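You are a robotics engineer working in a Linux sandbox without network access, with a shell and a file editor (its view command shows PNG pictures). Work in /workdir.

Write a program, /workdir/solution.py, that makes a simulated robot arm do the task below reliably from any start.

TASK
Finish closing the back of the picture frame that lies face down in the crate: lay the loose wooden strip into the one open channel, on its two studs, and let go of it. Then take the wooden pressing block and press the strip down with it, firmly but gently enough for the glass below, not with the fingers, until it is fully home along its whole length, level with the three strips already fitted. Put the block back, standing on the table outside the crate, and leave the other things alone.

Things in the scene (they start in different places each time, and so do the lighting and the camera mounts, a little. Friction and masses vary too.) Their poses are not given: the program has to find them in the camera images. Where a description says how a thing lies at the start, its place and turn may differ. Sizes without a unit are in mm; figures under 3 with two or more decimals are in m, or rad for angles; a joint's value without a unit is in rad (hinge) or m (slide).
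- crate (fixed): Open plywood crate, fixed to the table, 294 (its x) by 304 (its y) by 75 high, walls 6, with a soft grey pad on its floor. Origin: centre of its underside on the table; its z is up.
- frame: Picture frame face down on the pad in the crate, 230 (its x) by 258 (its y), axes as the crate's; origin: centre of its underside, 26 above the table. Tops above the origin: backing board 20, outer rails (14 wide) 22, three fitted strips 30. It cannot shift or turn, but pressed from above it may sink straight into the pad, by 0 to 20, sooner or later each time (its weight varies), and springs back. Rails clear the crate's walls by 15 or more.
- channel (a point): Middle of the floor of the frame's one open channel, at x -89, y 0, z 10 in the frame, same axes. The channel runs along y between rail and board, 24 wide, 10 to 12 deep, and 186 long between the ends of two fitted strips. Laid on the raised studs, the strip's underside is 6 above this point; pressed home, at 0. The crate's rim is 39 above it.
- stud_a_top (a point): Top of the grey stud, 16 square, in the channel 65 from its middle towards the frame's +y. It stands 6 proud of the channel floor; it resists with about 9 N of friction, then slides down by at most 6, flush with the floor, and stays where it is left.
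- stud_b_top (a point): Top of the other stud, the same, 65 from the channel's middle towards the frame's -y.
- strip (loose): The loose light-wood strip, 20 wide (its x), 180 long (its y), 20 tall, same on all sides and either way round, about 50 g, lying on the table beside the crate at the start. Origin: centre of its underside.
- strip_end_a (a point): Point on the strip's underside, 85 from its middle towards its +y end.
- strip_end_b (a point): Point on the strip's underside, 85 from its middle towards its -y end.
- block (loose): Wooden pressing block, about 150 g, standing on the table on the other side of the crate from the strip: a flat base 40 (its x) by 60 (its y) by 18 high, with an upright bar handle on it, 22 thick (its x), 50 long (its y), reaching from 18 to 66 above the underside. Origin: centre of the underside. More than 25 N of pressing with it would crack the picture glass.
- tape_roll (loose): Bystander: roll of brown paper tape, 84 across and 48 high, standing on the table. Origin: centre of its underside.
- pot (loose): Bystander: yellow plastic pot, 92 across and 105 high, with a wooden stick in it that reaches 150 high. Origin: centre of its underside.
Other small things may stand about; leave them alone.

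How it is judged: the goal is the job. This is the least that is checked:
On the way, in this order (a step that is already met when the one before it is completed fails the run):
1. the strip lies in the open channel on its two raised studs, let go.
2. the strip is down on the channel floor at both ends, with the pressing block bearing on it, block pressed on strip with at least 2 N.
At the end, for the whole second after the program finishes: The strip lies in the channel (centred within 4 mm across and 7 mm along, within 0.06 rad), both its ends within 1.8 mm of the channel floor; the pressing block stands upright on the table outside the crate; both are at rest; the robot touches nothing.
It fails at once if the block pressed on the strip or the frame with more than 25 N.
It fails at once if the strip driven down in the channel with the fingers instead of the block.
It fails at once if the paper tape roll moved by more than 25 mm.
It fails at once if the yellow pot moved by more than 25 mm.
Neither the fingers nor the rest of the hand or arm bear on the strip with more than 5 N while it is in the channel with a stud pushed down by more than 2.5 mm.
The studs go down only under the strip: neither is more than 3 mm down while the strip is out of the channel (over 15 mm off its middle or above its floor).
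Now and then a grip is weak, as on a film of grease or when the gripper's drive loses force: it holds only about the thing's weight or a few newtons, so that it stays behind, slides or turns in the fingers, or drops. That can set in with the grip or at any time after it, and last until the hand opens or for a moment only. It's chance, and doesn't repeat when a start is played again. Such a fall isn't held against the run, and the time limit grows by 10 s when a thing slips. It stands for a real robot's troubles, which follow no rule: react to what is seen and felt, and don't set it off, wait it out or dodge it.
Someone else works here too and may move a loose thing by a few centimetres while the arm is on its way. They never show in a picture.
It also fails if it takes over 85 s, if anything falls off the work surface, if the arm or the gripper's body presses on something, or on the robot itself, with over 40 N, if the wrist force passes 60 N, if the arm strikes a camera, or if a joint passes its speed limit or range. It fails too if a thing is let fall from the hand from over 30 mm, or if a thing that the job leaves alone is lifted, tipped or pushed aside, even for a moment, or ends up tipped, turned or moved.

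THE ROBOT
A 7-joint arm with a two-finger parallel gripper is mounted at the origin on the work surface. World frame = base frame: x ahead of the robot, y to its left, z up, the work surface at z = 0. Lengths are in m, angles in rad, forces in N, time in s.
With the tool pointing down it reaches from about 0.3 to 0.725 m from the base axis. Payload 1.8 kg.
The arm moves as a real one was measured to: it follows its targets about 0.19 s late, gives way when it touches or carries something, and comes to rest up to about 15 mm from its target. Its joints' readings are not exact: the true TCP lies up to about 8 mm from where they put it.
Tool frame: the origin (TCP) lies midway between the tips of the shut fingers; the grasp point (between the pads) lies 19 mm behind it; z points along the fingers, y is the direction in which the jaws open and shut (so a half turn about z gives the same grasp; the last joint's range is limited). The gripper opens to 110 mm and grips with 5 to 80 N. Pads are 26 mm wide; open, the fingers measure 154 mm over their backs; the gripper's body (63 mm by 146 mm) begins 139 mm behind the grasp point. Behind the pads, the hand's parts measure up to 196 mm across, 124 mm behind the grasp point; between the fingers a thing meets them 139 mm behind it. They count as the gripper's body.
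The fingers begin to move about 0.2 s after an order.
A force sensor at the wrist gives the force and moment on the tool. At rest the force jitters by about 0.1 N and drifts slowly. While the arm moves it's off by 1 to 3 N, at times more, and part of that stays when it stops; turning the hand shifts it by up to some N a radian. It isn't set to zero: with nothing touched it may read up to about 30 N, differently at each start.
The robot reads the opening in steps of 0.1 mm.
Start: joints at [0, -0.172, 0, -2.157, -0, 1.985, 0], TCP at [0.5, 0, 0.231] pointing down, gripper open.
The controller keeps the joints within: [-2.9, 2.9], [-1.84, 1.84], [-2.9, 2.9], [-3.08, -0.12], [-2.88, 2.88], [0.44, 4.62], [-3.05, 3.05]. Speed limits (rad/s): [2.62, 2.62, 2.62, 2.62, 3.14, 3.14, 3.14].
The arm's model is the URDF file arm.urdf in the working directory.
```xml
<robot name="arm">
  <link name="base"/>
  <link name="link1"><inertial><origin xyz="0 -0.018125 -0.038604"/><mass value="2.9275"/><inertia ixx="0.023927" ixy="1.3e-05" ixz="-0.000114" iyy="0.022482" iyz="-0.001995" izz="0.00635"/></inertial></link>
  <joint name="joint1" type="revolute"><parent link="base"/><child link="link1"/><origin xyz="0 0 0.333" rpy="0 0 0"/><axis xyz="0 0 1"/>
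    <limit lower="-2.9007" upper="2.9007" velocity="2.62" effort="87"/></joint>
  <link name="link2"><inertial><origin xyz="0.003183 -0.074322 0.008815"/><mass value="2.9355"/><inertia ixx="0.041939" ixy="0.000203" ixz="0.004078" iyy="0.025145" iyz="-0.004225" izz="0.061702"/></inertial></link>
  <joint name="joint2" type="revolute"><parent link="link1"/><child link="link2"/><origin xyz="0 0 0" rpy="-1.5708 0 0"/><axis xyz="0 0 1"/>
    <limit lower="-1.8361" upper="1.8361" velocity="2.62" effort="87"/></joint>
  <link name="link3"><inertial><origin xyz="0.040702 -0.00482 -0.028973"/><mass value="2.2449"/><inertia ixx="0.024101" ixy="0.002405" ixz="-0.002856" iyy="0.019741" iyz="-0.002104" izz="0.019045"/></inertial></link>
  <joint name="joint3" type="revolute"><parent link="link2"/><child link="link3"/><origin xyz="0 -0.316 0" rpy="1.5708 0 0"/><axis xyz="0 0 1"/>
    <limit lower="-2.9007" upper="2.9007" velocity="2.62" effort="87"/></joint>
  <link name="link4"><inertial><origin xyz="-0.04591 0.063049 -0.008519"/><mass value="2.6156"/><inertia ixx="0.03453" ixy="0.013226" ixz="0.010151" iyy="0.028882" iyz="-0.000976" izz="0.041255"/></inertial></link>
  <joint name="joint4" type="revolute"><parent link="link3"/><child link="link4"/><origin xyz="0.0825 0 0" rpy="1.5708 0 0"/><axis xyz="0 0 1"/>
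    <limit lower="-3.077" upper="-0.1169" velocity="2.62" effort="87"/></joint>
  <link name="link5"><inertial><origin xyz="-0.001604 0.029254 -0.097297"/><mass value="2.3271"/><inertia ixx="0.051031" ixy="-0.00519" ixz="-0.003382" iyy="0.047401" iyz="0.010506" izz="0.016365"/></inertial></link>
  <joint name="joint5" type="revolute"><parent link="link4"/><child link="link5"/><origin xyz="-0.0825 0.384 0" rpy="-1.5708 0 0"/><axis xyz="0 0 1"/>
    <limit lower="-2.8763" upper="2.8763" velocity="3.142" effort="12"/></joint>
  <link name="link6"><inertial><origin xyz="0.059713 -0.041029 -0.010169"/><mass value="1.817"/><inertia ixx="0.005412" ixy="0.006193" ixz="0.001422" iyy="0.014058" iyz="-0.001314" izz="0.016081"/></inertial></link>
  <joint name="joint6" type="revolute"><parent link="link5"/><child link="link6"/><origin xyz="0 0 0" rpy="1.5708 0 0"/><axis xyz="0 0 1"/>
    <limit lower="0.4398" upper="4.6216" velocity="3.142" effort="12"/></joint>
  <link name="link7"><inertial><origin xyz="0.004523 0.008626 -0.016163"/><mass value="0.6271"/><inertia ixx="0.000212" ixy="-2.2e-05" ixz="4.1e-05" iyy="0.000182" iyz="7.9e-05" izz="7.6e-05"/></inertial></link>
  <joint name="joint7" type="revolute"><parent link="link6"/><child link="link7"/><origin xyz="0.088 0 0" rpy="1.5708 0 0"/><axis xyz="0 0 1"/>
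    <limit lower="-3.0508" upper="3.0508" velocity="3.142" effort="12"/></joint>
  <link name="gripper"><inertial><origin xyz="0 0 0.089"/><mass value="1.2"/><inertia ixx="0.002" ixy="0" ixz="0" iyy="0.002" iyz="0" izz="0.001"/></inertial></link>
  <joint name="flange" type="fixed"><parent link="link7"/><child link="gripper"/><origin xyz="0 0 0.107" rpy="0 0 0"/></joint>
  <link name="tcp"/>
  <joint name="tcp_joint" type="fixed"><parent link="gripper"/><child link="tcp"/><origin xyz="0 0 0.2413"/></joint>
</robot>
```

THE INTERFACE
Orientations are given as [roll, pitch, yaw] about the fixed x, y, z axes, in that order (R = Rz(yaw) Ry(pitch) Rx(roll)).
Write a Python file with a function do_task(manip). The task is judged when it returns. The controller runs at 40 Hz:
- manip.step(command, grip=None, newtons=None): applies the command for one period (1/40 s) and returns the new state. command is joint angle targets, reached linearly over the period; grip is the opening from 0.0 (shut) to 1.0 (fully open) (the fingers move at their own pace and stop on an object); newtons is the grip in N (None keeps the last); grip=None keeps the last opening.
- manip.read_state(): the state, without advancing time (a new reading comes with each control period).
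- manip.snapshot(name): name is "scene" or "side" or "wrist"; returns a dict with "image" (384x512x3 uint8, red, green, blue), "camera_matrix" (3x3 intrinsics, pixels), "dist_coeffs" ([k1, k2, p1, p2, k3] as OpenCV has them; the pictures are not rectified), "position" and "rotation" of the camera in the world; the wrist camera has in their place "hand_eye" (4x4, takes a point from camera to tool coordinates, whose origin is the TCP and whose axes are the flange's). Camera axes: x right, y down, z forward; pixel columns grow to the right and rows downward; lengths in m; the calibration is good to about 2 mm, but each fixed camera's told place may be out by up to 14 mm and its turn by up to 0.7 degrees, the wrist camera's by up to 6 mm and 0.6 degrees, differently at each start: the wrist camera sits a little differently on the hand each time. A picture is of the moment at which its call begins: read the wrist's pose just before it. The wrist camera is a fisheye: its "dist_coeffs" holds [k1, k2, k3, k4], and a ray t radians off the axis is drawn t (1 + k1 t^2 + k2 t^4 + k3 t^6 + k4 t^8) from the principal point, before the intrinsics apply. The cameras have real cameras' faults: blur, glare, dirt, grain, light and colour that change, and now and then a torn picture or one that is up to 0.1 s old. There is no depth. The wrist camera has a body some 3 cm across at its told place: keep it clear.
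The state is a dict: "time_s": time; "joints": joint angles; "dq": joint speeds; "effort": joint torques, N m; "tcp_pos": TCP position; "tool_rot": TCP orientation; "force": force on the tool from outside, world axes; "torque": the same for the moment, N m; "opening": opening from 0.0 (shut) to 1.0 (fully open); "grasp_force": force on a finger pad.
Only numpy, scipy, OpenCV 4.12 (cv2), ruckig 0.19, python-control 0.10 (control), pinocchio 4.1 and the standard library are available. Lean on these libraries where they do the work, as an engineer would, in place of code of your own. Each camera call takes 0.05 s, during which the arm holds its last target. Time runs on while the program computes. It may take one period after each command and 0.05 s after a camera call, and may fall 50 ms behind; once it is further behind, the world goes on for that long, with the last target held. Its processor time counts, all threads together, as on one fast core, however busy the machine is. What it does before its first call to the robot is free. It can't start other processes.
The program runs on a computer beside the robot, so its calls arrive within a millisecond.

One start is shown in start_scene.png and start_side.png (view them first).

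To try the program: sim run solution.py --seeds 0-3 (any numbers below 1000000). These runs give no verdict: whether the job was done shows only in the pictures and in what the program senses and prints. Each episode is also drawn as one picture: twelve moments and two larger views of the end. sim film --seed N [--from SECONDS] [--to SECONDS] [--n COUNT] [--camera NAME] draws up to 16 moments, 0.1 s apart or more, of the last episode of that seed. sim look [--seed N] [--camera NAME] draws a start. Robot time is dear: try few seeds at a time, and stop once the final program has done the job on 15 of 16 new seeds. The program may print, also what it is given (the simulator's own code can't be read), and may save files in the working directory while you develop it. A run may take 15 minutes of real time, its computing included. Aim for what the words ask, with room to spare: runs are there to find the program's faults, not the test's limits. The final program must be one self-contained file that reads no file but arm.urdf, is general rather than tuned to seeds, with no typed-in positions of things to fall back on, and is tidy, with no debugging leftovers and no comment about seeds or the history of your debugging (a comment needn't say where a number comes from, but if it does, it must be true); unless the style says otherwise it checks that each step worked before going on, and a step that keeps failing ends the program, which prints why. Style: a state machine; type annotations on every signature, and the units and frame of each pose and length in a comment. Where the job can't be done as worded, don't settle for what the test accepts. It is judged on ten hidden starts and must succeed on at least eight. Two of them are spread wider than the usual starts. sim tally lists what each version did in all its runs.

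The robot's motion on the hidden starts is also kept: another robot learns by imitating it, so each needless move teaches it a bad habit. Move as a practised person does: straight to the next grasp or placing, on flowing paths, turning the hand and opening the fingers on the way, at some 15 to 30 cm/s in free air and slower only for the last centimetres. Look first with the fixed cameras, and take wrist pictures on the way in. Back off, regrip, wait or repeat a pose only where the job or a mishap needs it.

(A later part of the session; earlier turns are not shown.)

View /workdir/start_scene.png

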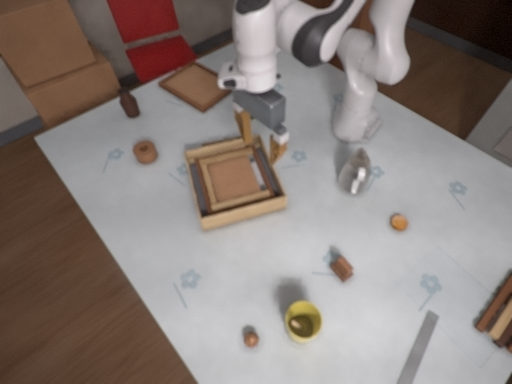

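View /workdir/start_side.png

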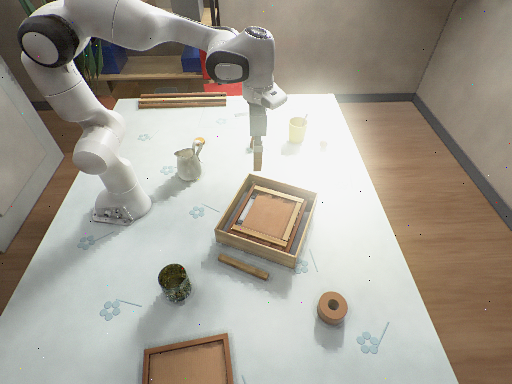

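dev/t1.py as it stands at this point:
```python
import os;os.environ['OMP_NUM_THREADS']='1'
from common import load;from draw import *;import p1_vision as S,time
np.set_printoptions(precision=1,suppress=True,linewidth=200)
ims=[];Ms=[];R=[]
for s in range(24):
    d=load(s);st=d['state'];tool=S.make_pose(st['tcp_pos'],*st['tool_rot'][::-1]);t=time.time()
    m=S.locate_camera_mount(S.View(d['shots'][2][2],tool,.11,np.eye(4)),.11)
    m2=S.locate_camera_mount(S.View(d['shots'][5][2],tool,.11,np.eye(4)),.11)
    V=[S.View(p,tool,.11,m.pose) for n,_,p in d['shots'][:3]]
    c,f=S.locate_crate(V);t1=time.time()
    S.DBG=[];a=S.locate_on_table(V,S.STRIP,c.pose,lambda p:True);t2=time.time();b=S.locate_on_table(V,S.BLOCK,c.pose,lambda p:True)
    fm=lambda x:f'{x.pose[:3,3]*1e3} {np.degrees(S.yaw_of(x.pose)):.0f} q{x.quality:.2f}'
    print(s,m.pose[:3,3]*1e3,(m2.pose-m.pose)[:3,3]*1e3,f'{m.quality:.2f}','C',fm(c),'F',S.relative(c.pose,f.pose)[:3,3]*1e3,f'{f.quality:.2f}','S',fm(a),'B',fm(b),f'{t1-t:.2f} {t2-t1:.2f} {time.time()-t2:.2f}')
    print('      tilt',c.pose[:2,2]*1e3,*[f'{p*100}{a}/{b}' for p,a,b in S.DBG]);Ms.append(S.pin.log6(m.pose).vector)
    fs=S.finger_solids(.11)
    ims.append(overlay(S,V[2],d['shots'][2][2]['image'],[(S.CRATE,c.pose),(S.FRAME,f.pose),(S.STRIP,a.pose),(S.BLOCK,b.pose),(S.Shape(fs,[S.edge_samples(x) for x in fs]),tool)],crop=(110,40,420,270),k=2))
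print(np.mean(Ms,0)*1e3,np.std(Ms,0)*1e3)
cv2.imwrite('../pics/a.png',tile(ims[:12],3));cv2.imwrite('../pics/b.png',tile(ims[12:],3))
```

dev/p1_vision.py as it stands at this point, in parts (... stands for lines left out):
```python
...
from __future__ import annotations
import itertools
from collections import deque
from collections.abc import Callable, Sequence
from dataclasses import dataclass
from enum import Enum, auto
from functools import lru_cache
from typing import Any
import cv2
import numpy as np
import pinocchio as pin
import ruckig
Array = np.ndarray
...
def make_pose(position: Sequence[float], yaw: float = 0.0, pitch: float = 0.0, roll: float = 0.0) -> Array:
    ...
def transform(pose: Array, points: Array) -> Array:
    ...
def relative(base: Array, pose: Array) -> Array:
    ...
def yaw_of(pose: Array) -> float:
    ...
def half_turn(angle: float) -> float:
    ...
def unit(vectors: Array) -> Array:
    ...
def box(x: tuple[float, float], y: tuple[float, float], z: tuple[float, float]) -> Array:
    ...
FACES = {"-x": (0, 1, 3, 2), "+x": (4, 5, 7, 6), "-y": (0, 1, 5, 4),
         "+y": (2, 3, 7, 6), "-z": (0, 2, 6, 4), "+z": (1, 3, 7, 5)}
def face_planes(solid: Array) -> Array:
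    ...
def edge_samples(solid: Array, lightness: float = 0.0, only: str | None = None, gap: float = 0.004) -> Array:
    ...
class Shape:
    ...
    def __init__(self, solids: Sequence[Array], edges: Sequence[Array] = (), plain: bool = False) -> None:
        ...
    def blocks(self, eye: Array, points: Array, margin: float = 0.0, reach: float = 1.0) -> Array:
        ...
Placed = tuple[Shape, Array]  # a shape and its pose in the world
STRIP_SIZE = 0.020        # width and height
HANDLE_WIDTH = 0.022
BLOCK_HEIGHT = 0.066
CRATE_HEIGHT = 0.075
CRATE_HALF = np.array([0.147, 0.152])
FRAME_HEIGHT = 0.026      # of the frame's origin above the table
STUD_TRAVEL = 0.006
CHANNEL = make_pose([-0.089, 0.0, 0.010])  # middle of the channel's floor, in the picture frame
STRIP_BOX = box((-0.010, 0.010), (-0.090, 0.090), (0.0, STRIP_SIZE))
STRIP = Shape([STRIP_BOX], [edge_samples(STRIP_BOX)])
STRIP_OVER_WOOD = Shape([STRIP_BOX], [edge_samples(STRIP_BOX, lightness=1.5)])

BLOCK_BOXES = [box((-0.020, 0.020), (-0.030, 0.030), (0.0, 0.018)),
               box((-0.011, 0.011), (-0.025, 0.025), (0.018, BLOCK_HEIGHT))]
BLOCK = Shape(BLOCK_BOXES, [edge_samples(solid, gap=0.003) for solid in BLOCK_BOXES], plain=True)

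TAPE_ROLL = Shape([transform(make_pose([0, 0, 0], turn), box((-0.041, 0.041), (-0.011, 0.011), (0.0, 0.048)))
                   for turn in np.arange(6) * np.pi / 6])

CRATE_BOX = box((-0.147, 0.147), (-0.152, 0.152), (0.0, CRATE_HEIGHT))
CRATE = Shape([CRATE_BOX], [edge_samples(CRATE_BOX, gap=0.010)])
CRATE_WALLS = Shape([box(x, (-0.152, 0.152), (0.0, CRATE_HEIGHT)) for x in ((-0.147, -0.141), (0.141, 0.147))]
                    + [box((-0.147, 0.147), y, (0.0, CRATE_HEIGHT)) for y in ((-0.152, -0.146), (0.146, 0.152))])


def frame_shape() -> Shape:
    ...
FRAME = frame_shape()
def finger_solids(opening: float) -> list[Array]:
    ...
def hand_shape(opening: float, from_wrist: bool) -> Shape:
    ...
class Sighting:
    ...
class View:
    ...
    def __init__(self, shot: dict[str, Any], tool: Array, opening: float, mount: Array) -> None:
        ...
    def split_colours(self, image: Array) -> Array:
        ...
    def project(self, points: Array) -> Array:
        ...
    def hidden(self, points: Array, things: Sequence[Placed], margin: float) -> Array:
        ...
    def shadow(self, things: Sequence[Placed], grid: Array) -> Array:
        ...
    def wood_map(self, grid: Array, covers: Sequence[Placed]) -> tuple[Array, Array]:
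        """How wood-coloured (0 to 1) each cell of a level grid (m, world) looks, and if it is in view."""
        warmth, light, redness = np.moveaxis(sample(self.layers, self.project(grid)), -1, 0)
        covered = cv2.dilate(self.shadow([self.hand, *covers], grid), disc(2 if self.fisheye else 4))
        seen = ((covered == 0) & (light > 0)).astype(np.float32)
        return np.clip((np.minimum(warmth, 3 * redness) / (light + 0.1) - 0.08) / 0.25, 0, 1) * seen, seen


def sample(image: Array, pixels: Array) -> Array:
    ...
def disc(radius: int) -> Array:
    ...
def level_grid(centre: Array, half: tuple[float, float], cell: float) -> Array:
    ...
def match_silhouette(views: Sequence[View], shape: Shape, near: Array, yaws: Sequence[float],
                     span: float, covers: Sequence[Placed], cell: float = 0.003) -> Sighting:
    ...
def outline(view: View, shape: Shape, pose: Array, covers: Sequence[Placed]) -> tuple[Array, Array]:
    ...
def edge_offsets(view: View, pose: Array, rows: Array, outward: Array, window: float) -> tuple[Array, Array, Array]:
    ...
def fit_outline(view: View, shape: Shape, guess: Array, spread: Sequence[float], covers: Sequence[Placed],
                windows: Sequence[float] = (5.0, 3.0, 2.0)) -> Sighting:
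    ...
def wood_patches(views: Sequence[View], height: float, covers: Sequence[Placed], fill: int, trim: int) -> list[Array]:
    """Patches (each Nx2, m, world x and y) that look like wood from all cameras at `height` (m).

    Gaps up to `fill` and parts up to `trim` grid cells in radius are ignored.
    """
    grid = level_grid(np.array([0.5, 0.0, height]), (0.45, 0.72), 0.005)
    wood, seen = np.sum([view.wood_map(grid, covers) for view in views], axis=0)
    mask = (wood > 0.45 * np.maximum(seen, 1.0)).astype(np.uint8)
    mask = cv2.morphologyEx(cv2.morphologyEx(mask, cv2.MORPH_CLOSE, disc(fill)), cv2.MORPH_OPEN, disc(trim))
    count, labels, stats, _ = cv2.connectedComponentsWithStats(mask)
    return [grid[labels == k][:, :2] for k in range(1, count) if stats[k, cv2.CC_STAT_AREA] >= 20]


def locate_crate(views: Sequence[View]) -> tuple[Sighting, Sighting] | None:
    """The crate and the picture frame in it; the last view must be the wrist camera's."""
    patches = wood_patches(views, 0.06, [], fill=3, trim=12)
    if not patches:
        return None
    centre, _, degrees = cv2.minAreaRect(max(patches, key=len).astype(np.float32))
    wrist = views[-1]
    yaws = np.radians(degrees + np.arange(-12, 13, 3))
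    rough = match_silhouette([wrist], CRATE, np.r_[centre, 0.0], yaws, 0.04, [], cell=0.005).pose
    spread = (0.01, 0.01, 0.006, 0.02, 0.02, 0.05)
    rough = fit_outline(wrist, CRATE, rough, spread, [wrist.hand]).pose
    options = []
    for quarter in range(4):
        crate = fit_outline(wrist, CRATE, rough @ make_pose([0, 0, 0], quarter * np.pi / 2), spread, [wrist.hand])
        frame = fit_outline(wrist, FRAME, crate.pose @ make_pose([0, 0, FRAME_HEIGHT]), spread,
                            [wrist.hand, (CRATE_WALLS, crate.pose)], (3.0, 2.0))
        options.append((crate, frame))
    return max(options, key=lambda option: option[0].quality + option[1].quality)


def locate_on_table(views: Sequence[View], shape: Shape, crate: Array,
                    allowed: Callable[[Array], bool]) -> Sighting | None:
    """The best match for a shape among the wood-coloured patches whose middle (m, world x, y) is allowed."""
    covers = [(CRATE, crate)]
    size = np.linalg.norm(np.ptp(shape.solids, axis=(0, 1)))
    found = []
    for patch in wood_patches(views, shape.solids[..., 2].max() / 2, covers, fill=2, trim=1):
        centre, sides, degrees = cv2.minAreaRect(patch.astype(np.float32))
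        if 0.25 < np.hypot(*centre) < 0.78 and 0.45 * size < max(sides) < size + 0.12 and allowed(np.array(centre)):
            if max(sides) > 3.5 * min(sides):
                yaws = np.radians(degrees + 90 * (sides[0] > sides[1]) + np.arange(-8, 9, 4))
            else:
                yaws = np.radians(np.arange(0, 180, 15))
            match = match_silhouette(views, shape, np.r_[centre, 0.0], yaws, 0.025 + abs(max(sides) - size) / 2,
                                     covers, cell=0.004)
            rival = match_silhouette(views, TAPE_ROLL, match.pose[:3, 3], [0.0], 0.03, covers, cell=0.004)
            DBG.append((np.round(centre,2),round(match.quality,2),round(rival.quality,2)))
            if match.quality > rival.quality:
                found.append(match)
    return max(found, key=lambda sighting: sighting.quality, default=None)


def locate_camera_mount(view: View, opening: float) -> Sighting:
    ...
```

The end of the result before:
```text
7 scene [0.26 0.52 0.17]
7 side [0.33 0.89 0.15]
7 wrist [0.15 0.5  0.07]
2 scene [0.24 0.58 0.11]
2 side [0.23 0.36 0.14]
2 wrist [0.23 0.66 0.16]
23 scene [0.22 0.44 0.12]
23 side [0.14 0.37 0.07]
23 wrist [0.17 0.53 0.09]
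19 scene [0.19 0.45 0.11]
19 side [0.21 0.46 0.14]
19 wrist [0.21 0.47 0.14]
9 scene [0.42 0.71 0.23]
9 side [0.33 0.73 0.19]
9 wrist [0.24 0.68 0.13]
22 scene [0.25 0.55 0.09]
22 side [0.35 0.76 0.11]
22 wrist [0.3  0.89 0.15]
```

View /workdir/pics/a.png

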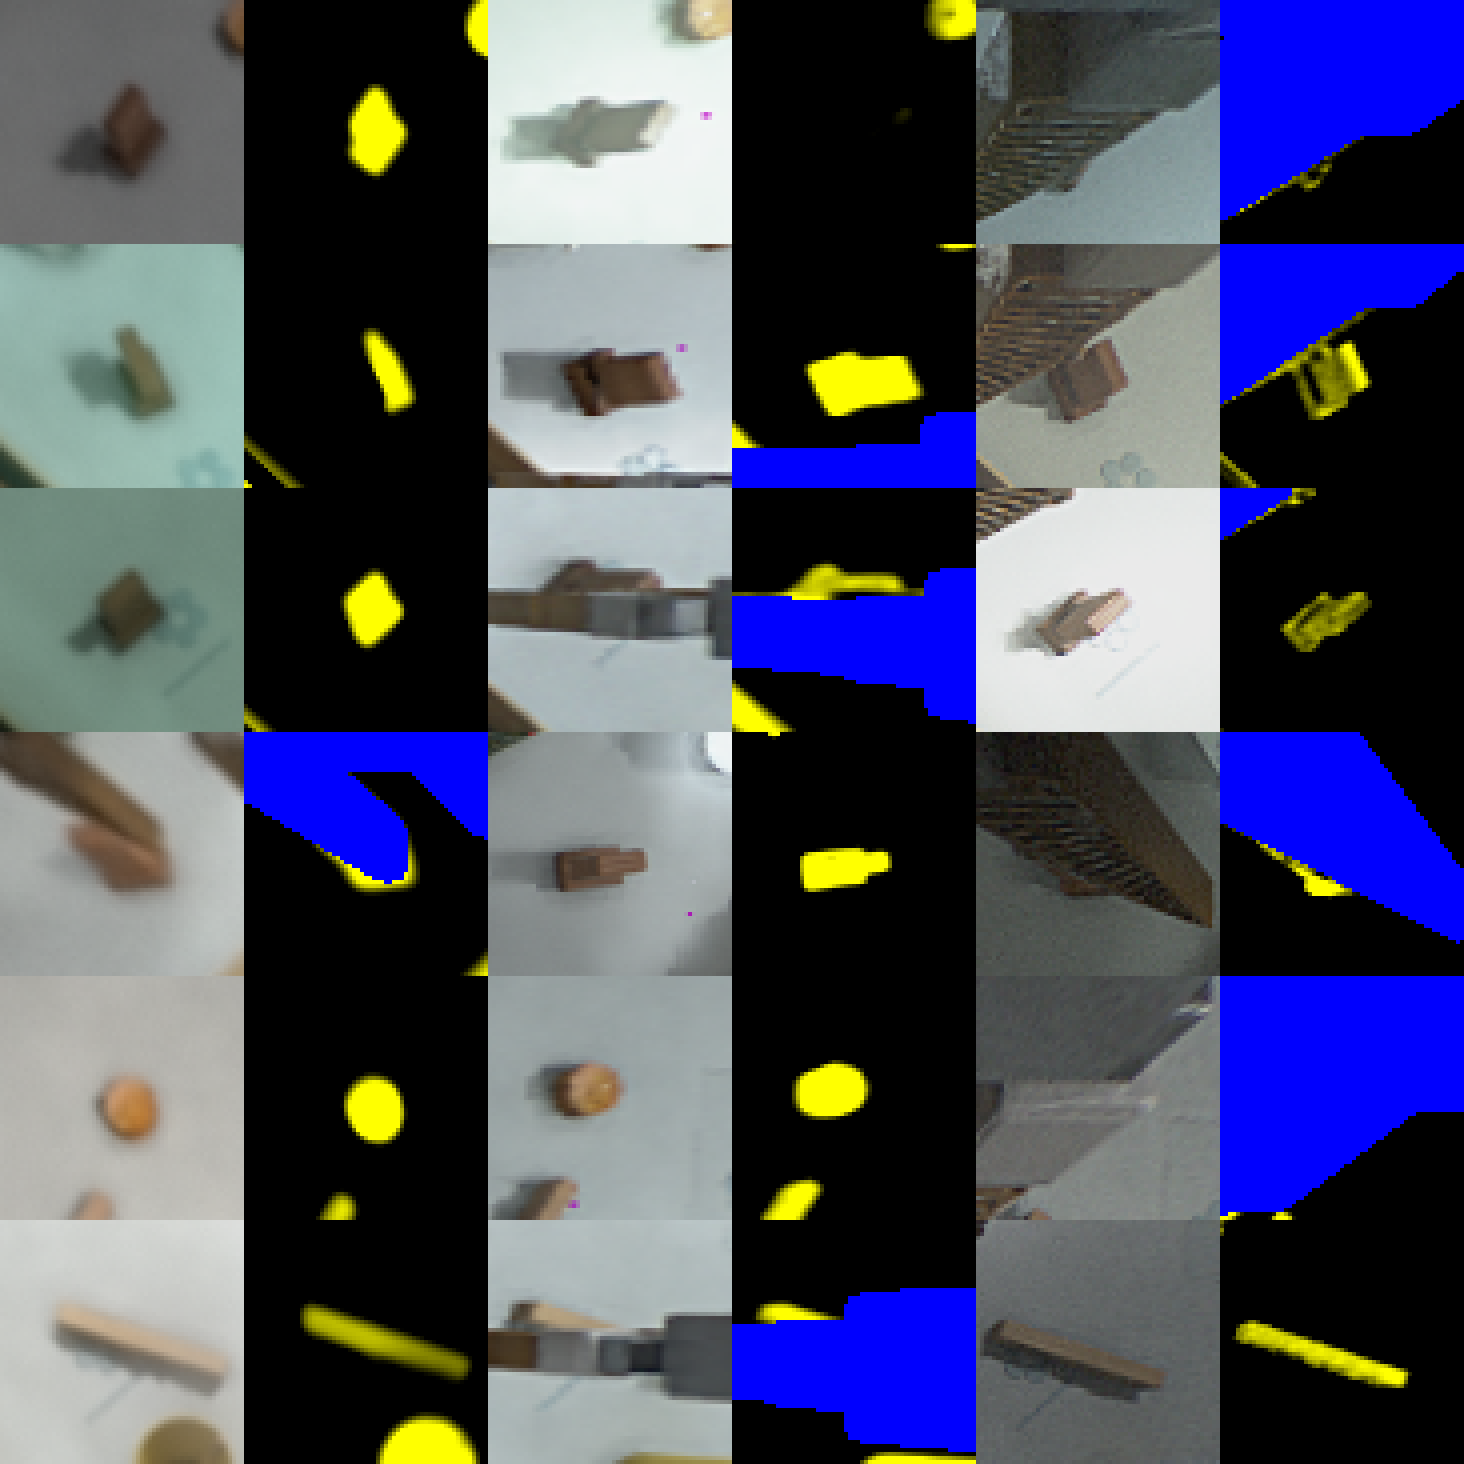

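```bash
cd /workdir/dev; cat > ed.py <<'E'
class Ed:
    def __init__(s,p):s.p=p;s.s=open(p).read()
    def rep(s,a,b):
        assert s.s.count(a)==1,(s.s.count(a),a)
        s.s=s.s.replace(a,b)
    def between(s,a,b,new):
        i=s.s.index(a);j=s.s.index(b,i);s.s=s.s[:i]+new+s.s[j:]
    def save(s):open(s.p,'w').write(s.s)
E
python3 - <<'E'
from ed import Ed
e=Ed('p1_vision.py')
e.between("TAPE_ROLL = ","CRATE_BOX = ",'''# Round things that could be taken for the block: the tape roll, and anything small and squat.
ROUND_THINGS = [Shape([transform(make_pose([0, 0, 0], turn), box((-radius, radius), (-radius / 4, radius / 4), (0.0, height)))
                       for turn in np.arange(6) * np.pi / 6]) for radius, height in ((0.041, 0.048), (0.023, 0.030))]

''')
e.between("            rival = match","                found.append",'''            if match.quality > 0.2 and all(
                    match_silhouette(views, rival, match.pose[:3, 3], [0.0], 0.03, covers, 0.004).quality
                    < match.quality for rival in ROUND_THINGS):
''')
e.rep("- 0.08) / 0.25","- 0.05) / 0.2")
e.rep("wood > 0.45 *","wood > 0.4 *")
e.rep("    for quarter in range(4):","    for quarter in range(4):")
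e.save()
E
python3 t1.py | grep -v tilt | sed 's/.*C \[/C [/'
cat > p2_arm.py <<'E'


# -------------------------------------------------------------------------------------- motion

PERIOD = 0.025            # s
FULL_OPENING = 0.110      # m
TRAVEL_SPEED = 0.28       # m/s
CLIMB_SPEED = 0.22        # m/s
TURN_SPEED = 1.3          # rad/s
POINT_DOWN = make_pose([0, 0, 0], roll=np.pi)

# Approximate model of the arm's servo: springs and dampers in each joint and at the flange
# (SI units), dry friction in each joint (N m), and the delay with which a command takes effect.
JOINT_SPRING, FLANGE_SPRING = np.diag([38.0, 30, 53, 26, 35, 25, 11]), np.diag([390.0] * 3 + [14.0] * 3)
JOINT_DAMPER, FLANGE_DAMPER = np.diag([4.3, 6.5, 5.2, 5.7, 3, 2.1, 1.3]), np.diag([36.0] * 3 + [1.8] * 3)
JOINT_FRICTION = np.array([0.50, 1.03, 0.43, 0.87, 0.70, 0.50, 0.36])
DELAY_PERIODS = 4


class Ramp:
    """Jerk-limited motion of some coordinates (m or rad) to a goal that may change at any time."""

    def __init__(self, start: Sequence[float], acceleration: Sequence[float], jerk: Sequence[float]) -> None:
        count = len(start)
        self.planner = ruckig.Ruckig(count, PERIOD)
        self.request, self.result = ruckig.InputParameter(count), ruckig.OutputParameter(count)
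        self.request.max_acceleration, self.request.max_jerk = list(acceleration), list(jerk)
        self.request.synchronization = ruckig.Synchronization.Phase
        self.time_left = 0.0  # s
        self.rest_at(start)

    @property
    def value(self) -> Array:
        """Where the coordinates are now."""
        return np.array(self.request.current_position)

    @property
    def to_go(self) -> Array:
        """The goal less the present value."""
        return np.array(self.request.target_position) - self.value

    def rest_at(self, value: Sequence[float]) -> None:
        """Stand still at `value` from now on."""
        self.request.current_position = list(value)
        self.request.current_velocity = self.request.current_acceleration = [0.0] * len(value)
        self.aim(value, [1.0] * len(value))

    def aim(self, goal: Sequence[float], speed: Sequence[float]) -> None:
        """Head for `goal` at no more than `speed` (m/s or rad/s)."""
        self.request.target_position, self.request.max_velocity = list(goal), list(speed)

    def advance(self) -> Array:
        """Move on by one period and return the new value."""
        self.planner.update(self.request, self.result)
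        self.result.pass_to_input(self.request)
        self.time_left = max(self.result.trajectory.duration - self.result.time, 0.0)
        return self.value


class Arm:
    """Moves the TCP smoothly and accurately, presses with it, works the jaws and takes pictures."""

    def __init__(self, manip: Any) -> None:
        self.model = pin.buildModelFromUrdf("arm.urdf")
        self.data = self.model.createData()
        self.manip = manip
        self.state = manip.read_state()
        self.mount = np.eye(4)             # correction to the wrist camera's place, tool frame
        self.jaws = (FULL_OPENING, 20.0)   # ordered opening (m) and grip (N)
        self.load = 0.0                    # weight carried, N
        self.push: float | None = None     # downward force (N) ordered in place of a height
        start = self.coordinates(self.tool, 0.0)
        self.across = Ramp(start[:5], [0.7, 0.7, 3.5, 1.5, 1.5], [3.5, 3.5, 18.0, 8.0, 8.0])
        self.height = Ramp(start[5:], [0.8], [5.0])
        self.plan = deque([np.array(self.state["joints"])] * (DELAY_PERIODS + 2), maxlen=DELAY_PERIODS + 2)
        self.plan_time = self.time
        self.trim = np.zeros(7)            # integral term, N m
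        self.forces = deque([self.state["force"]], maxlen=8)

    @property
    def time(self) -> float:
        """Time (s) of the last reading."""
        return self.state["time_s"]

    @property
    def tool(self) -> Array:
        """The TCP's pose in the world, by the joint readings."""
        return make_pose(self.state["tcp_pos"], *self.state["tool_rot"][::-1])

    @property
    def z(self) -> float:
        """The TCP's height (m, world)."""
        return self.state["tcp_pos"][2]

    @property
    def opening(self) -> float:
        """Gap (m) between the fingers."""
        return self.state["opening"] * FULL_OPENING

    def force(self, readings: int = 2) -> float:
        """Upward force (N, world, not zeroed) on the tool: the mean of the last few readings."""
        return float(np.mean(list(self.forces)[-readings:], axis=0)[2])

    @staticmethod
    def coordinates(tool: Array, bearing: float) -> Array:
        """x, y (m), yaw, pitch, roll (rad) and z (m) of a tool pose, the yaw nearest `bearing` (rad); world."""
        roll, pitch, yaw = pin.rpy.matrixToRpy((tool @ POINT_DOWN)[:3, :3])
        return np.r_[tool[:2, 3], bearing + 2 * half_turn((yaw - bearing) / 2), pitch, roll, tool[2, 3]]

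    def turn_cost(self, tool: Array) -> float:
        """How far (rad) the hand must turn to reach a tool pose; much more near the last joint's limit."""
        bearing = np.arctan2(tool[1, 3], tool[0, 3])
        yaw = self.coordinates(tool, bearing)[2]
        return abs(yaw - self.across.value[2]) + 10.0 * (abs(yaw - bearing) > 2.6)

    def aim(self, tool: Array) -> None:
        """Head for a tool pose (world) in all but height."""
        goal = self.coordinates(tool, np.arctan2(tool[1, 3], tool[0, 3]))[:5]
        speed = TRAVEL_SPEED * max(np.abs(unit(goal[:2] - self.across.value[:2])).max(), 0.7)
        self.across.aim(goal, [speed, speed, TURN_SPEED, 0.5, 0.5])

    def jacobian(self, joints: Array, link: str) -> Array:
        """Jacobian of a link's origin, in world axes, at the given joint angles (rad)."""
        return pin.computeFrameJacobian(self.model, self.data, joints, self.model.getFrameId(link),
                                        pin.LOCAL_WORLD_ALIGNED)

    def solve_joints(self, tool: Array) -> Array:
        """Joint angles (rad) for a tool pose (world) near the last one, with the elbow kept upright."""
        joints = self.plan[-1]
        for _ in range(3):
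            jacobian = np.vstack([self.jacobian(joints, "tcp"), np.eye(7)[2]])
            pin.framesForwardKinematics(self.model, self.data, joints)
            now = self.data.oMf[self.model.getFrameId("tcp")]
            error = np.r_[tool[:3, 3] - now.translation, pin.log3(tool[:3, :3] @ now.rotation.T), -joints[2]]
            joints = joints + np.linalg.solve(jacobian.T @ jacobian + 1e-4 * np.eye(7), jacobian.T @ error)
        reach = 0.7 * PERIOD * self.model.velocityLimit
        joints = np.clip(joints, self.plan[-1] - reach, self.plan[-1] + reach)
        return np.clip(joints, self.model.lowerPositionLimit + 0.1, self.model.upperPositionLimit - 0.1)

    def advance_plan(self) -> None:
        """Extend the planned joint path by the periods that have passed."""
        for _ in range(int(np.clip(round((self.time - self.plan_time) / PERIOD), 1, 4))):
            if self.push is not None:
                self.height.rest_at([self.z])
            x, y, *angles = self.across.advance()
            self.plan.append(self.solve_joints(make_pose([x, y, *self.height.advance()], *angles) @ POINT_DOWN))
        if self.push is not None:
            self.plan.extend([self.plan[-1]] * len(self.plan))
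        self.plan_time = self.time

    def step(self, lead: float = 0.0) -> None:
        """Run one period, making up for the servo's lag and friction; aim `lead` (s) further ahead."""
        self.advance_plan()
        plan = self.plan
        speed = (3 * plan[-1] - 4 * plan[-2] + plan[-3]) / (2 * PERIOD)
        acceleration = (plan[-1] - 2 * plan[-2] + plan[-3]) / PERIOD ** 2
        error = plan[1] - self.state["joints"]
        speed_error = (plan[2] - plan[0]) / (2 * PERIOD) - self.state["dq"]
        flange = self.jacobian(plan[-1], "gripper")
        spring = JOINT_SPRING + flange.T @ FLANGE_SPRING @ flange
        damper = JOINT_DAMPER + flange.T @ FLANGE_DAMPER @ flange
        self.trim = np.clip(self.trim + 2.5 * PERIOD * spring @ np.clip(error, -0.005, 0.005), -3.0, 3.0)
        torque = (damper @ speed + pin.crba(self.model, self.data, plan[-1]) @ acceleration
                  + JOINT_FRICTION * np.tanh(speed / 0.003) + self.trim
                  + self.jacobian(plan[-1], "tcp")[2] * (self.load - (self.push or 0.0)))
        command = plan[-1] + lead * speed + np.linalg.solve(spring, torque) + 0.9 * error + 0.04 * speed_error
        self.state = self.manip.step(command, self.jaws[0] / FULL_OPENING, self.jaws[1])
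        self.forces.append(self.state["force"])

    def wait(self, seconds: float) -> None:
        """Keep following the present goal for a time (s)."""
        for _ in range(round(seconds / PERIOD)):
            self.step()

    def hold_height(self) -> None:
        """Stop pushing or descending and stay at the present height."""
        self.push = 0.0
        self.step()
        self.push = None

    def look(self, camera: str = "wrist") -> View:
        """Take a picture without stopping."""
        self.step(lead=PERIOD)  # the target is held for two periods during the exposure
        tool, opening = self.tool, self.opening
        shot = self.manip.snapshot(camera)
        self.state = self.manip.read_state()
        return View(shot, tool, opening, self.mount)
E
cat > p3_task.py <<'E'


# ------------------------------------------------------------------------------------- the job

CLEAR_HEIGHT = 0.115      # m, world: the lowest point of hand or load while it travels
LOOK_INTERVAL = 0.25      # s between wrist pictures on the way in
TOUCH_FORCE = 2.2         # N
PRESS_FORCE = 20.5        # N
ON_TABLE = (0.01, 0.01, 0.008, 0.008, 0.008, 0.15)  # spread (m, rad; own frame) of a rough pose


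@dataclass
class Thing:
    """A loose thing that the robot handles."""
    name: str
    shape: Shape
    width: float              # m, between the jaws
    grip_height: float        # m, of the TCP above the thing's underside
    grip_force: float         # N
    weight: float             # N
    pose: Array | None = None     # where it lies, world
    in_hand: Array | None = None  # where it is held, tool frame

    def grasps(self) -> list[Array]:
        """The two tool poses (world) that grip it from above, across its x."""
        return [self.pose @ make_pose([0, 0, self.grip_height], turn) @ POINT_DOWN for turn in (np.pi / 2, -np.pi / 2)]


class Outcome(Enum):
    """How an approach ended."""
    ARRIVED = auto()
    TOUCHED = auto()
    DROPPED = auto()
    UNSEEN = auto()


def fm(p):
    return f"{np.round(p[:3,3]*1e3,1)} {np.round(pin.rpy.matrixToRpy(p[:3,:3])*1e3)}"


class Job:
    def __init__(self, manip: Any) -> None:
        self.arm = Arm(manip)
        self.strip = Thing("strip", STRIP, STRIP_SIZE, 0.009, 30.0, 0.5)
        self.block = Thing("block", BLOCK, HANDLE_WIDTH, 0.026, 60.0, 1.5)
        self.held = None

    def dropped(self) -> bool:
        return self.held is not None and self.arm.opening < self.held.width - 0.006

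    def approach(self, goal: Array, watch: Callable[[View], Array | None] | None, hover: float,
                 overshoot: float, final_speed: float) -> Outcome:
        arm = self.arm
        clear = CLEAR_HEIGHT + (self.held.grip_height if self.held else 0.0)
        if np.linalg.norm(goal[:2, 3] - arm.tool[:2, 3]) > 0.015:
            arm.height.aim([clear], [CLIMB_SPEED])
            while arm.height.value[0] < clear - 0.045:
                arm.step()
        arm.aim(goal)
        next_look, zero, seen_at = 0.0, None, -np.inf
        while True:
            arm.step()
            if self.dropped():
                return Outcome.DROPPED
            z, to_go = arm.height.value[0], arm.across.to_go
            off = np.linalg.norm(to_go[:2]) + 0.09 * abs(to_go[2])
            above = z - goal[2, 3]
            floor = goal[2, 3] - overshoot
            speed = min(final_speed + 2.5 * max(above - hover / 2, 0.0), CLIMB_SPEED)
            if off > 0.03:
                if z > clear + 0.005:
                    floor, speed = clear - 0.02, min((z - clear + 0.01) / max(arm.across.time_left - 0.4, 0.1), speed)
                else:
                    floor, speed = clear, CLIMB_SPEED
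            elif off > 0.003:
                floor = goal[2, 3] + hover
            arm.height.aim([floor], [speed])
            if zero is None and above < hover + 0.005 and off < 0.03:
                zero = arm.force(8)
            if zero is not None:
                self.zero = zero
                if arm.force() - zero > TOUCH_FORCE:
                    return Outcome.TOUCHED
            if off < 0.003 and arm.z < floor + 0.001:
                return Outcome.ARRIVED
            if watch and off < 0.12 and above > hover / 2 and arm.time >= next_look:
                next_look = arm.time + LOOK_INTERVAL
                better = watch(arm.look())
                if better is not None:
                    goal = better
                    arm.aim(goal)

    def level(self, position, yaw):
        return make_pose(position) @ self.tilt @ make_pose([0, 0, 0], yaw)

    def pick(self, thing: Thing) -> bool:
        arm = self.arm
        heights = [thing.pose[2, 3]]

        def watch(view):
            covers = [(CRATE, self.crate)]
            turns = np.arange(-4, 5) * (0.1 if thing is self.strip else 0.3)
            rough = match_silhouette([view], thing.shape, thing.pose[:3, 3], yaw_of(thing.pose) + turns, 0.06, covers, 0.004)
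            seen = fit_outline(view, thing.shape, self.level(rough.pose[:3, 3], yaw_of(rough.pose)), ON_TABLE, [view.hand, *covers])
            print(f"{arm.time:.2f} {thing.name} {rough.quality:.2f} {seen.quality:.2f} {fm(seen.pose)} z {arm.z*1e3:.0f}")
            if seen.quality < 0.6:
                return None
            heights.append(seen.pose[2, 3])
            thing.pose = self.level([*seen.pose[:2, 3], np.median(heights[-3:])], yaw_of(seen.pose))
            return min(thing.grasps(), key=arm.turn_cost)

        arm.jaws = (thing.width + 0.026, thing.grip_force)
        top = thing.shape.solids[..., 2].max()
        r = self.approach(min(thing.grasps(), key=arm.turn_cost), watch, top - thing.grip_height + 0.01, 0.0, 0.05)
        print(arm.time, r)
        arm.jaws = (0.0, thing.grip_force)
        arm.wait(0.45)
        view = arm.look()
        seen = fit_outline(view, thing.shape, thing.pose, (0.003, 0.003, 0.002, 0.01, 0.01, 0.03), [view.hand, (CRATE, self.crate)])
        thing.in_hand = relative(view.tool, seen.pose)
        thing.pose = seen.pose
        print("in hand", seen.quality, fm(thing.in_hand), arm.opening, arm.state["grasp_force"])
        self.held, arm.load = thing, thing.weight

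    def see_frame(self, view):
        covers = [view.hand, (CRATE_WALLS, self.frame @ make_pose([0, 0, -FRAME_HEIGHT]))]
        if self.held:
            covers.append((self.held.shape, view.tool @ self.held.in_hand))
        if self.held is not self.strip:
            covers.append((STRIP, self.strip.pose))
        seen = fit_outline(view, FRAME, self.frame, (0.006, 0.006, 0.006, 0.01, 0.01, 0.03), covers)
        print(f"{self.arm.time:.2f} frame {seen.quality:.2f} {fm(seen.pose)} z {self.arm.z*1e3:.0f}")
        if seen.quality > 0.75:
            self.frame = seen.pose
        return seen.quality > 0.75

    def over_channel(self, height, along=0.0):
        return min((self.frame @ CHANNEL @ make_pose([0, along, height], turn) @ np.linalg.inv(self.held.in_hand)
                    for turn in (0.0, np.pi)), key=self.arm.turn_cost)

    def release(self):
        self.arm.hold_height()
        self.arm.jaws = (self.held.width + 0.018, self.held.grip_force)
        self.held.pose = self.arm.tool @ self.held.in_hand
        self.held, self.arm.load = None, 0.0
        self.arm.wait(0.35)

    def run(self):
        arm = self.arm
        arm.mount = locate_camera_mount(arm.look(), arm.opening).pose
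        views = [arm.look(name) for name in ("scene", "side", "wrist")]
        crate, frame = locate_crate(views)
        self.crate, self.frame = crate.pose, frame.pose
        print("mount", fm(arm.mount), "frame", fm(self.frame))
        self.tilt = make_pose(-self.frame[:3, 3]) @ self.frame @ make_pose([0, 0, 0], -yaw_of(self.frame))
        for thing in (self.strip, self.block):
            p = locate_on_table(views, thing.shape, self.crate, lambda p: True).pose
            thing.pose = self.level(p[:3, 3], yaw_of(p))
        arm.step(); arm.step()
        self.pick(self.strip)
        r = self.approach(self.over_channel(0.006), lambda v: self.over_channel(0.006) if self.see_frame(v) else None, 0.02, 0.008, 0.018)
        print(arm.time, r, fm(relative(self.frame @ CHANNEL, arm.tool @ self.strip.in_hand)))
        self.release()
        view = arm.look()
        self.see_frame(view)
        seen = fit_outline(view, STRIP_OVER_WOOD, self.strip.pose, (0.003, 0.003, 0.002, 0.01, 0.01, 0.03), [view.hand])
        print("laid", seen.quality, fm(relative(self.frame @ CHANNEL, seen.pose)))
        self.pick(self.block)
        r = self.approach(self.over_channel(0.026), lambda v: self.over_channel(0.026) if self.see_frame(v) else None, 0.012, 0.012, 0.018)
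        print(arm.time, r, fm(relative(self.frame @ CHANNEL, arm.tool @ self.block.in_hand)))
        z0, drive, t0, done = arm.z, 5.0, arm.time, 0
        while done < 16 and arm.time < t0 + 10:
            f = arm.force() - self.zero
            drive += PERIOD * np.clip(2.5 * (PRESS_FORCE - f), -20, 9)
            arm.push = drive - 500 * (z0 - arm.z)
            arm.step()
            done = done + 1 if f > PRESS_FORCE - 0.8 else 0
        while arm.force() - self.zero > 1.0 and arm.time < t0 + 14:
            drive -= PERIOD * 25
            arm.push = drive - 500 * (z0 - arm.z)
            arm.step()
        print(arm.time, "sunk", z0 - arm.z)
        arm.hold_height()
        r = self.approach(self.block.pose @ np.linalg.inv(self.block.in_hand), None, 0.012, 0.012, 0.025)
        print(arm.time, r)
        self.release()
        arm.height.aim([0.11], [CLIMB_SPEED])
        arm.wait(0.8)
        for c in ("wrist", "side", "scene"):
            arm.look(c)


def do_task(manip: Any) -> None:
    np.set_printoptions(suppress=True)
    Job(manip).run()
E
cat > rec.py <<'E'


_real_do_task = do_task
def do_task(manip):
    import pickle, hashlib
    class P:
        log=[];shots=[];calls=[]
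        def step(s,c,g=None,n=None):
            r=manip.step(c,g,n);s.log.append((np.array(c),g,r));s.last=r;s.calls.append(r);return r
        def read_state(s):
            s.last=manip.read_state();s.calls.append(s.last);return s.last
        def snapshot(s,n):
            r=manip.snapshot(n);s.shots.append((n,s.last,r));s.calls.append(r);return r
    p=P()
    try:_real_do_task(p)
    finally:
        h=hashlib.md5(repr(p.calls[0]['force']).encode()).hexdigest()[:6]
        pickle.dump((p.log,p.shots,p.calls),open(f'/workdir/data/run_{h}.pkl','wb'));print('saved',h)
E
cat > go.sh <<'E'
cd /workdir; cat dev/p1_vision.py dev/p2_arm.py dev/p3_task.py > solution.py; cat solution.py dev/rec.py > dev/recorded.py
sim run dev/recorded.py --seeds $1 | tee dev/last.log; cat dev/last.log >> dev/all.log
python3 - <<'P'
import re,os
for blk in re.split(r'\n(?=seed \d+:)',open('/workdir/dev/last.log').read()):
    m=re.match(r'seed (\d+):.*?saved (\w+)',blk,re.S)
    if m: os.rename(f'/workdir/data/run_{m[2]}.pkl',f'/workdir/data/r{m[1]}.pkl')
P
E
cat > plot.py <<'E'
import pickle,sys,numpy as np,matplotlib.pyplot as plt
ss=sys.argv[1:];f,A=plt.subplots(5,len(ss),figsize=(18,14),squeeze=False)
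for a,s in zip(A.T,ss):
    log,shots,_=pickle.load(open(f'/workdir/data/r{s}.pkl','rb'));g=lambda k:np.array([r[k] for c,_,r in log]);t=g('time_s');p=g('tcp_pos');F=g('force')-g('force')[:4].mean(0)
    a[0].plot(t,p[:,2]*1e3);a[0].set_title(s);a[1].plot(t[1:],np.diff(p,axis=0)/np.diff(t)[:,None]);a[2].plot(t,F);a[3].plot(t,g('opening')*110);a[3].plot(t,g('grasp_force'));a[3].plot(t[1:],np.diff(t)*200,'k.',ms=2)
    k=np.where(F[:,2]>6)[0]
    if len(k):k=slice(k[0]-25,k[-1]+20);a[4].plot(p[k,2]*1e3,F[k,2],'.-')
    for x in a:x.grid()
plt.tight_layout();plt.savefig('/workdir/pics/a.png')
E
bash go.sh 3; python3 plot.py 3
```

View /workdir/pics/a.png

```text
C [560.7  63.9   4.8] -50 q0.95 F [-1.7  1.2 28.5] 0.88 S [ 605.5 -213.     0. ] 90 q0.72 B [539.5 396.    0. ] 105 q0.60 0.13 0.21 0.22
C [683.1 -83.5   5.4] 46 q1.00 F [-0.2 -0.  26.1] 1.00 S [ 519. -304.    0.] 45 q0.70 B [460.8 217.3   0. ] 45 q0.69 0.10 0.12 0.22
C [614.4  57.2   3.1] -42 q1.00 F [-0.3 -0.3 25.3] 0.90 S [ 457. -288.    0.] 27 q0.66 B [ 225. -306.    0.] 120 q0.36 0.09 0.20 0.20
C [599.7  74.4   3.8] 9 q1.00 F [-0.  -0.2 26.1] 1.00 S [ 496.8 -302.     0. ] 3 q0.72 B [503.5 283.    0. ] 15 q0.61 0.09 0.20 0.21
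C [709.1  12.3   4.5] -43 q1.00 F [ 0.1  0.  25.4] 0.99 S [ 516.  -235.1    0. ] 124 q0.75 B [424.8 322.1   0. ] 45 q0.54 0.09 0.20 0.22
C [557.   88.2   1. ] -22 q1.00 F [-0.1 -0.1 25.6] 0.91 S [390.  412.3   0. ] 128 q0.55 B [ 447.1 -340.2    0. ] 45 q0.71 0.09 0.21 0.32
C [592.9  92.3   3. ] -13 q1.00 F [-0.2 -0.2 26.4] 0.94 S [509.5 351.5   0. ] 113 q0.60 B [ 478.5 -272.     0. ] -0 q0.71 0.09 0.20 0.22
C [590.7  21.7   4. ] -28 q1.00 F [-0.3  0.3 25.5] 0.91 S [ 496.8 -249.     0. ] 67 q0.70 B [325.8 287.5   0. ] 75 q0.31 0.10 0.12 0.22
C [661.1 -79.6   6. ] 30 q1.00 F [-0.2  0.1 26.6] 0.99 S [492.7 295.6   0. ] 36 q0.56 B [ 506.3 -231.3    0. ] 30 q0.65 0.08 0.20 0.26
seed 3: ran (24.97 s, 0.62 s of it while the program computed)
  peaks (forces smoothed over 0.04 s; joint_speed as a share of its limit): {'wrist_N': 21.05, 'joint_speed': 0.33}; upsets: ['strip was moved 25 mm at 1.5 s']
  printed:
    mount [-1.6  0.3  2.6] [-1.  0.  0.] frame [599.6  74.1  29.1] [-22.  -8. 148.]
    2.14 strip 0.73 1.00 [ 480.3 -280.   -14.4] [-21.  -7.  61.] z 125
    2.39 strip 0.79 0.92 [ 482.8 -273.    -2.1] [-20.  -7.  63.] z 100
    2.64 strip 0.78 1.00 [ 483.1 -271.9    0.6] [-21.  -8.  69.] z 80
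    2.89 strip 0.78 1.00 [ 483.7 -271.7   -0.7] [-20.  -8.  69.] z 37
    3.14 strip 0.79 1.00 [ 484.1 -271.     2.9] [-19.  -6.  66.] z 29
    3.39 strip 0.78 1.00 [ 484.1 -270.9    3.1] [-20.  -8.  67.] z 23
    3.5167 Outcome.ARRIVED
    in hand 1.0 [-0.3  0.   8.3] [-3141.    -2. -1571.] 0.017667692307692308 29.999604374170303
    5.67 frame 0.93 [600.7  80.1  26.4] [-18.  -8. 153.] z 124
    5.92 frame 0.99 [600.3  79.9  29.5] [-19.  -9. 154.] z 124
    6.17 frame 0.90 [601.6  80.6  31. ] [-18. -11. 152.] z 123
    6.42 frame 0.96 [601.   81.3  29.9] [-20. -13. 152.] z 95
    6.67 frame 0.90 [600.4  82.6  30.5] [-17. -16. 155.] z 71
    6.92 frame 0.90 [599.3  82.5  29.8] [-16. -16. 155.] z 74
    7.17 frame 0.87 [599.9  82.9  30.4] [-15. -19. 154.] z 63
    7.7917 Outcome.TOUCHED [-0.2 -0.6  5.8] [-3.  1.  1.]
    8.24 frame 0.88 [600.1  83.4  30.2] [-16. -13. 154.] z 53
    laid 1.0 [-0.4 -1.1  4.5] [-1.  0.  1.]
    9.24 block 0.60 0.94 [506.4 301.8   2.8] [-24.  -0. 471.] z 116
    9.49 block 0.65 0.97 [505.3 306.  -10.8] [-22.  -1. 506.] z 116
    9.74 block 0.73 0.96 [504.7 304.7  -9.3] [-22.  -0. 498.] z 114
    9.99 block 0.81 0.99 [503.6 305.  -10.9] [-23.  -1. 512.] z 96
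    10.24 block 0.77 0.96 [503.4 305.5 -14.3] [-23.  -1. 522.] z 46
    11.0417 Outcome.ARRIVED
    in hand 0.9206349206349206 [-1.9  1.4 24.4] [ 3137.     1. -1580.] 0.03625918552036199 59.968969970941544
    12.97 frame 0.68 [600.7  81.4  33.5] [-22. -17. 153.] z 142
    13.22 frame 0.79 [601.3  80.   32. ] [-16. -15. 155.] z 141
    13.47 frame 0.95 [601.6  80.1  30.4] [-14. -14. 153.] z 139
    13.72 frame 0.95 [601.3  80.5  29. ] [-27. -17. 154.] z 112
    13.97 frame 0.93 [600.9  81.5  30.6] [-18. -14. 154.] z 104
    14.22 frame 0.90 [600.5  81.4  28.5] [-14. -12. 155.] z 98
    14.47 frame 0.90 [600.6  81.7  30.6] [-15. -12. 153.] z 94
    15.3417 Outcome.ARRIVED [-0.2 -0.8 14.8] [-2.  0.  3.]
    19.0167 sunk 0.006925655195497218
    22.2167 Outcome.TOUCHED
    saved eb25fd
seed 3 drawn, picture: /workdir/pics/film_26_3.png
1 run
Traceback (most recent call last):
  File "/workdir/dev/t1.py", line 13, in <module>
    print(s,m.pose[:3,3]*1e3,(m2.pose-m.pose)[:3,3]*1e3,f'{m.quality:.2f}','C',fm(c),'F',S.relative(c.pose,f.pose)[:3,3]*1e3,f'{f.quality:.2f}','S',fm(a),'B',fm(b),f'{t1-t:.2f} {t2-t1:.2f} {time.time()-t2:.2f}')
                                                                                                                                                              ~~^^^
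  File "/workdir/dev/t1.py", line 12, in <lambda>
    fm=lambda x:f'{x.pose[:3,3]*1e3} {np.degrees(S.yaw_of(x.pose)):.0f} q{x.quality:.2f}'
                   ^^^^^^
AttributeError: 'NoneType' object has no attribute 'pose'
```

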